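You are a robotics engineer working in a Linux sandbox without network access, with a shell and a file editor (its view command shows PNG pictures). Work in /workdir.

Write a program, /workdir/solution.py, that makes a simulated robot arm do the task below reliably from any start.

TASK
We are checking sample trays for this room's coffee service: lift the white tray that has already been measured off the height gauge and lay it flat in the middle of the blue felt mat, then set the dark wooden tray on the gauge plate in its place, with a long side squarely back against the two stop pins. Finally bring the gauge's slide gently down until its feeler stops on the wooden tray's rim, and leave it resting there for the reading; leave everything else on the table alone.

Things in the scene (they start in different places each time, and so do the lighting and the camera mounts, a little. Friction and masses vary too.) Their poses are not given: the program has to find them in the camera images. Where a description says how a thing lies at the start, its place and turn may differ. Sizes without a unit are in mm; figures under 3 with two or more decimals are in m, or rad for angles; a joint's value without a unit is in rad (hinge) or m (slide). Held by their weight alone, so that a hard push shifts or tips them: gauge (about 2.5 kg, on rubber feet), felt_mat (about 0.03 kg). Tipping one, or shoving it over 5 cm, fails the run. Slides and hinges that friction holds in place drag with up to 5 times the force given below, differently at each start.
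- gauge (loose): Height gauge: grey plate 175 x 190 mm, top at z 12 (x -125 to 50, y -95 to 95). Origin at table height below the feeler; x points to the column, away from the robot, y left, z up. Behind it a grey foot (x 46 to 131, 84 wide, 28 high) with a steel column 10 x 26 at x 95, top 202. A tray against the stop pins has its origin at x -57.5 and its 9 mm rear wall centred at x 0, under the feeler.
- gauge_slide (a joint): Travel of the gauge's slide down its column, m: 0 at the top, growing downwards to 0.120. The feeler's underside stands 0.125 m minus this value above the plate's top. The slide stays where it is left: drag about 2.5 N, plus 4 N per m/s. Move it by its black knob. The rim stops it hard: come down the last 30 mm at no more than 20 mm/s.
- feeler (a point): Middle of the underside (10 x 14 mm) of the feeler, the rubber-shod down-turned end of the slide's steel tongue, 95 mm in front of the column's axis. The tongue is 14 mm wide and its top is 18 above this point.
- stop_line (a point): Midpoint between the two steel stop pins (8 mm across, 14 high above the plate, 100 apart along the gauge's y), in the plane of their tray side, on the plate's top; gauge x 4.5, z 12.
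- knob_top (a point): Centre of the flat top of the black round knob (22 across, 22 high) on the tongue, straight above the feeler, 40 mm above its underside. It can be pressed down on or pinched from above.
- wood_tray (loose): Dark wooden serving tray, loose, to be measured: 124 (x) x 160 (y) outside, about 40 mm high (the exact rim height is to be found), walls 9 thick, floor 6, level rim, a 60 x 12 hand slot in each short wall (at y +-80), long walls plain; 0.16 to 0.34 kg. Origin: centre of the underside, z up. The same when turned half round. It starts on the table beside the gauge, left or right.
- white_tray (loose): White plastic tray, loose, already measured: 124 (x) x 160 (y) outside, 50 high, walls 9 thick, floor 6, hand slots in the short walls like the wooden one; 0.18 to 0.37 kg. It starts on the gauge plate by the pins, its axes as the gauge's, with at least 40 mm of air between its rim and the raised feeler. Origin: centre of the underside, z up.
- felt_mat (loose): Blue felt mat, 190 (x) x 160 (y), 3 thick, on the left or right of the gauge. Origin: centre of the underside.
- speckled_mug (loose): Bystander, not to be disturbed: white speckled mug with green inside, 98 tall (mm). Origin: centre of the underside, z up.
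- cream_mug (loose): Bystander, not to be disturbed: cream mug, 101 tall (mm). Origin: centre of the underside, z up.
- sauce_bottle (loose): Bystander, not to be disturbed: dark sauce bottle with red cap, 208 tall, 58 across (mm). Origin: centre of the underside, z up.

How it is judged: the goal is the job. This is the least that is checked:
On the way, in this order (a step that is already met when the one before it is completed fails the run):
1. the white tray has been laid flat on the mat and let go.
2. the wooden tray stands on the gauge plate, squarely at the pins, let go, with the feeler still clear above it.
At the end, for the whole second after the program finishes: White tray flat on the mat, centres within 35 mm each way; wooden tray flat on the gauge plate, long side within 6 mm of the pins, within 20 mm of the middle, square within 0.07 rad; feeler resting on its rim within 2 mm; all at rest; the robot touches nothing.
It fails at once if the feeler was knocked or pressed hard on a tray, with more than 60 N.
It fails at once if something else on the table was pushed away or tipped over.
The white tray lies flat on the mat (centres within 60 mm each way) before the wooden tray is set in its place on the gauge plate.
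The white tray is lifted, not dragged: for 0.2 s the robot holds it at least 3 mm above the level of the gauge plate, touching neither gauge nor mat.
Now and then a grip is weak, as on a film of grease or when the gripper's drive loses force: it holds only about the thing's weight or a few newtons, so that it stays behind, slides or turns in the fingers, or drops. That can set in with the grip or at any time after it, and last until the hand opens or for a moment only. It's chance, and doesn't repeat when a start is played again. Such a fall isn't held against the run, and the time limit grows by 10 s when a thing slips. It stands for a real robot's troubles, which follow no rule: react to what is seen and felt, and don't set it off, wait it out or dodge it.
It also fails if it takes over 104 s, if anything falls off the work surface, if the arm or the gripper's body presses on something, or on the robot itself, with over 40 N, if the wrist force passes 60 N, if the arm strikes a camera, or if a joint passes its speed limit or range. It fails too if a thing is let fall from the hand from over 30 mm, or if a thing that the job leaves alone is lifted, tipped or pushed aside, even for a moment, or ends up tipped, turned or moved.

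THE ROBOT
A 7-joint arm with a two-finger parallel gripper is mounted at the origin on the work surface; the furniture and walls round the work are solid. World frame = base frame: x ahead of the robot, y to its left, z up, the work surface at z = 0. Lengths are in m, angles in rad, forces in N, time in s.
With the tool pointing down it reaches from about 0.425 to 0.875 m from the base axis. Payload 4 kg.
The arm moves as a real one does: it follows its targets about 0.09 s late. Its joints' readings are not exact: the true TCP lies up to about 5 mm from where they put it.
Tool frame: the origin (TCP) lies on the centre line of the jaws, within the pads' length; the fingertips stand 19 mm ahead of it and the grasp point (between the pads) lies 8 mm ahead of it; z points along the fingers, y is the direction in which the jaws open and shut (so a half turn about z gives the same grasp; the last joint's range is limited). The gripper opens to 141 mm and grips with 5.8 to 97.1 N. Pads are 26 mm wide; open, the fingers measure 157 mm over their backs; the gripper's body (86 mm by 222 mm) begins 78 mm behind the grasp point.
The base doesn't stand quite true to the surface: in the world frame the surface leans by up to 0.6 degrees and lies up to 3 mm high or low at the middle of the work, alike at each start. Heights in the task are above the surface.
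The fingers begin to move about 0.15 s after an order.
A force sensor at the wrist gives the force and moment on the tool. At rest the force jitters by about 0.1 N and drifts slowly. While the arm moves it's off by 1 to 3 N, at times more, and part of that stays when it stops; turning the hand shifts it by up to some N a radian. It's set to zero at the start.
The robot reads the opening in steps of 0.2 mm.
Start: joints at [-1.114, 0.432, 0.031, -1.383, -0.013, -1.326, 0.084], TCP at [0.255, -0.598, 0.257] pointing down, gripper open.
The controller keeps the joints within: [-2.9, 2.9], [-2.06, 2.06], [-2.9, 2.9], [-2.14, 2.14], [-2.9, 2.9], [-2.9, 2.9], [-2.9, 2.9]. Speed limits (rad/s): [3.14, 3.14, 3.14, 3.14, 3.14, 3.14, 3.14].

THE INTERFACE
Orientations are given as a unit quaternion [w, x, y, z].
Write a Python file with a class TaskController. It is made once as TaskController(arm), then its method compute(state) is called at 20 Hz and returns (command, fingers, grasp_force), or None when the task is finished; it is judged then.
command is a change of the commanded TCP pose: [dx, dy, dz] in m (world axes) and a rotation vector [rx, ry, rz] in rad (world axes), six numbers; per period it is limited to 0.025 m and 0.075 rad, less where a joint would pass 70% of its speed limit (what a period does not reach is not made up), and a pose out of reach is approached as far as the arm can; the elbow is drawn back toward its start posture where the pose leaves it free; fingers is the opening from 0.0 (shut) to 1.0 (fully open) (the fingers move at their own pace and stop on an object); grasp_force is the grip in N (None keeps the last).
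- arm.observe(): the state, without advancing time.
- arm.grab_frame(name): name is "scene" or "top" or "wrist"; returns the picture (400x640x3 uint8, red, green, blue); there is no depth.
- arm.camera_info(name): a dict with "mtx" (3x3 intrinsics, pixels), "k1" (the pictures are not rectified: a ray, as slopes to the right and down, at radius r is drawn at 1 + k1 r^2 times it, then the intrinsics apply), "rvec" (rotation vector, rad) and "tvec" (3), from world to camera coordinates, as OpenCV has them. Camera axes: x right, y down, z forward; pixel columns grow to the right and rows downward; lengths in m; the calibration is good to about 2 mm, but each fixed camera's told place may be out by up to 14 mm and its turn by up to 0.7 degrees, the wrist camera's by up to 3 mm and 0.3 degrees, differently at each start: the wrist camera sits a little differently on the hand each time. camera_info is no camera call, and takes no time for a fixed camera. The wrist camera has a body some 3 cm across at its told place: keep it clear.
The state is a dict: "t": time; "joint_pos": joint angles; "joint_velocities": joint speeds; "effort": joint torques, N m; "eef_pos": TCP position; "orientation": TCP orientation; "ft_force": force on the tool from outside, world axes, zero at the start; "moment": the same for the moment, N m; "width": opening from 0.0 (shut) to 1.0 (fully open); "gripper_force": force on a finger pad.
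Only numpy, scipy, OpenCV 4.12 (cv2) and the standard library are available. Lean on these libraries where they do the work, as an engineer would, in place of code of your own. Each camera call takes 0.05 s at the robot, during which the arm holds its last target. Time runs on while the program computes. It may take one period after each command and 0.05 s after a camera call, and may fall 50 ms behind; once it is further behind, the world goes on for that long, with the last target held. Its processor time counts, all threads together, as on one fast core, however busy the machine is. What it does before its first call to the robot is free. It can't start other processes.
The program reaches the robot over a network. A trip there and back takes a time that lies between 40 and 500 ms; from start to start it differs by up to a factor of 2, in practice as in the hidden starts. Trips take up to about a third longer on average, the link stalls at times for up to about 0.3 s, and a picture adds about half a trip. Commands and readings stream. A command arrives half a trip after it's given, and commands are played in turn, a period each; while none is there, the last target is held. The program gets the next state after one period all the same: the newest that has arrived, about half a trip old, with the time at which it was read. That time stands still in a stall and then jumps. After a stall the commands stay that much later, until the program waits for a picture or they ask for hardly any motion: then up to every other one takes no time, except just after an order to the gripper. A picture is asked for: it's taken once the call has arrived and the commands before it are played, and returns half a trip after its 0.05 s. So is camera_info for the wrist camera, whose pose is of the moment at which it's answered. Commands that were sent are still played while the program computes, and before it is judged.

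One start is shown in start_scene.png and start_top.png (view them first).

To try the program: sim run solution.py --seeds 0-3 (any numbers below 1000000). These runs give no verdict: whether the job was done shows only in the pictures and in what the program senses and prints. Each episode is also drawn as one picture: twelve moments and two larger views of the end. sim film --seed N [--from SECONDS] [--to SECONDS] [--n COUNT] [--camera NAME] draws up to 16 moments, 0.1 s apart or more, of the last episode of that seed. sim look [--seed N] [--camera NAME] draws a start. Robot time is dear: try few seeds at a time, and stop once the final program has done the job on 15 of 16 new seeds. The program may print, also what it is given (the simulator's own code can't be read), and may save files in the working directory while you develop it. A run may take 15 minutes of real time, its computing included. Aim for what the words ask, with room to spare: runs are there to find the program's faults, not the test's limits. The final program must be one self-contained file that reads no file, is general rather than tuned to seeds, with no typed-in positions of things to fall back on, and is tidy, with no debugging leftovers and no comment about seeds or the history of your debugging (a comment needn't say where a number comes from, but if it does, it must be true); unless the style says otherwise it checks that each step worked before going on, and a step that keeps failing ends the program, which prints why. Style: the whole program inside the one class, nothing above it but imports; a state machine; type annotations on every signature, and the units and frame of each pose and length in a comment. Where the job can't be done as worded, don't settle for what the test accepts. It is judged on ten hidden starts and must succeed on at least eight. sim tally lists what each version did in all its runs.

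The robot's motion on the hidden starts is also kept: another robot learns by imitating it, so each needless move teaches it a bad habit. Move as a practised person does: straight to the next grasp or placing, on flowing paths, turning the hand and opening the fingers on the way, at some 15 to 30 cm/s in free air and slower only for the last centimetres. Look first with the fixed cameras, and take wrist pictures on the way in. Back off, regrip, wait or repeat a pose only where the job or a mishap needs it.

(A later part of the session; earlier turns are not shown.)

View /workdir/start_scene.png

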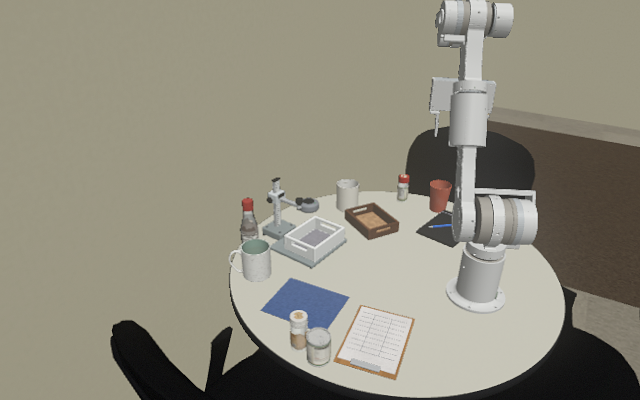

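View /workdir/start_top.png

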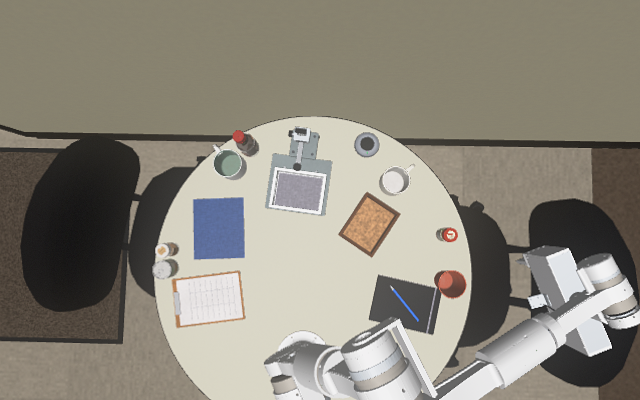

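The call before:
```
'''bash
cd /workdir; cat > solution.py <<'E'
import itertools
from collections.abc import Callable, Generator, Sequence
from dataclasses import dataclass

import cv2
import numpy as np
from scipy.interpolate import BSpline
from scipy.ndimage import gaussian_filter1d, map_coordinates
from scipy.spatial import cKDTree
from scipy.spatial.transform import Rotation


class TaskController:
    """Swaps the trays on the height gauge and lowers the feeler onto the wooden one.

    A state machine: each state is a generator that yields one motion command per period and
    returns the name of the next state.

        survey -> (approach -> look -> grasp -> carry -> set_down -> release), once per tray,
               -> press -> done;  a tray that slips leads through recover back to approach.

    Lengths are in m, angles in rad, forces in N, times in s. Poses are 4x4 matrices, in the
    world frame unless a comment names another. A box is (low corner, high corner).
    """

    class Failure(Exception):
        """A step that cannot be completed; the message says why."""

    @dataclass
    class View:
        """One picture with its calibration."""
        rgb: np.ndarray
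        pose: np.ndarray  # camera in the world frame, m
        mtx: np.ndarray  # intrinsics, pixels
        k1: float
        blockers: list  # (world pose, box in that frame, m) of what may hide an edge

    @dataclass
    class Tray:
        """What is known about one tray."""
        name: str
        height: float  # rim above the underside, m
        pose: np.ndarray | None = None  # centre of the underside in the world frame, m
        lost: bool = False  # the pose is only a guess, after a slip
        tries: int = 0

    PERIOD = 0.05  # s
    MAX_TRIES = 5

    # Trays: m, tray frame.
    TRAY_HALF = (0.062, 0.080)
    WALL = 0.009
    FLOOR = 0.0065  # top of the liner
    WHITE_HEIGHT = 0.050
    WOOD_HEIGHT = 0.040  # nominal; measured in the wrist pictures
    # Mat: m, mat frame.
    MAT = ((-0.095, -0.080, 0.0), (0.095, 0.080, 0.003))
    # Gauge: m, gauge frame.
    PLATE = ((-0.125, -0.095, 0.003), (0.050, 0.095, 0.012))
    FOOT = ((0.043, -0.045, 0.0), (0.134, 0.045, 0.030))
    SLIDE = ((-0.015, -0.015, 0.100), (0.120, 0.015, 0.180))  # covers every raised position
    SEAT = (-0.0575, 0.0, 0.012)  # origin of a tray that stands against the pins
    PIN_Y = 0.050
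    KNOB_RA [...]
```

View /workdir/v.png

View /workdir/v2.png

```text
23 0.13 0.01 [ 0.4512  0.0831  0.012  -0.1428] [ 0.4359  0.3516  0.     -1.5708] 1
22 0.12 0.01 [0.4809 0.0816 0.012  0.    ] [ 0.4346  0.275   0.     -0.0714] 1
21 0.12 0.01 [ 0.4506  0.1104  0.012  -0.1428] [ 0.3613 -0.3017  0.      1.2138] 1
20 0.12 0.01 [0.4989 0.0006 0.012  0.    ] [ 0.3372 -0.5194  0.      0.2142] 0
19 0.12 0.01 [ 0.0645 -0.2584  0.012  -1.071 ] [ 0.4183  0.3368  0.     -1.2138] 1
18 0.12 0.01 [ 0.4683 -0.0117  0.012  -0.0714] [ 0.3995  0.2991  0.     -1.1424] 0
17 0.12 0.01 [ 0.4809 -0.0219  0.012   0.    ] [ 0.4746  0.2676  0.     -0.2856] 0
16 0.13 0.01 [ 0.4616  0.0204  0.012  -0.0714] [0.4094 0.2463 0.     0.2856] 1
15 0.12 0.01 [ 0.5332 -0.0106  0.012  -0.1428] [ 0.4304  0.2861  0.     -0.1428] 1
14 0.12 0.01 [ 0.4352  0.0672  0.012  -0.1428] [ 0.4393 -0.3031  0.      0.2856] 1
13 0.11 0.01 [ 0.502   0.0175  0.012  -0.0714] [0.4517 0.2912 0.     1.1424] 1
12 0.11 0.01 [ 0.5561  0.0543  0.012  -0.1428] [ 0.4167  0.3025  0.     -1.2138] 1
11 0.11 0.01 [ 0.4689  0.0169  0.012  -0.1428] [0.4132 0.2886 0.     0.9282] 1
10 0.1 0.01 [ 0.4981  0.09    0.012  -0.0714] [0.3982 0.3135 0.     0.4998] 0
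9 0.11 0.01 [ 0.4564 -0.0556  0.012   0.0714] [ 0.4535 -0.3228  0.     -0.714 ] 0
8 0.11 0.01 [0.4638 0.0068 0.012  0.1428] [ 0.4494 -0.2109  0.     -1.5708] 1
7 0.11 0.01 [ 0.4809 -0.0174  0.012   0.    ] [0.437  0.2144 0.     1.3566] 0
6 0.12 0.01 [ 0.5135 -0.0104  0.012  -0.0714] [ 0.4542 -0.343   0.     -1.071 ] 0
5 0.12 0.01 [ 0.5124 -0.0309  0.012   0.    ] [ 0.4131 -0.2415  0.     -1.428 ] 0
4 0.12 0.01 [ 0.4785  0.02    0.012  -0.1428] [0.3831 0.3084 0.     0.6426] 1
3 0.11 0.01 [0.4449 0.0771 0.012  0.    ] [ 0.4453 -0.282   0.     -0.8568] 1
2 0.11 0.01 [ 0.4481  0.0214  0.012  -0.0714] [ 0.4201 -0.2655  0.      1.3566] 1
1 0.12 0.01 [ 0.4816 -0.0225  0.012   0.1428] [0.4326 0.3265 0.     0.8568] 0
0 0.12 0.01 [ 0.469   0.0805  0.012  -0.1428] [ 0.3994 -0.2144  0.     -0.4998] 1
True 0.023398296000000318
1.0 [ 0.4605  0.078   0.0144 -0.1276 -0.0098 -0.0139] 0.05000000233785217
g [ 0.5174  0.0644  0.0013 -0.1327  0.      0.    ]
True 0.027709122999999725
0.9692307692307692 [ 0.3881 -0.2196  0.0006 -0.5195  0.005  -0.009 ] 0.04047380727782089
True 0.02334108600000029
0.927007299270073 [ 0.4585  0.0745  0.0121 -0.1354 -0.0013 -0.0057] 0.05000000312246582
g [ 0.5154  0.0596 -0.0016 -0.1406  0.      0.    ]
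True 0.036847187000000226
0.8913043478260869 [ 0.3854 -0.2191  0.0034 -0.5565  0.071   0.1763] 0.047061648166258144
```

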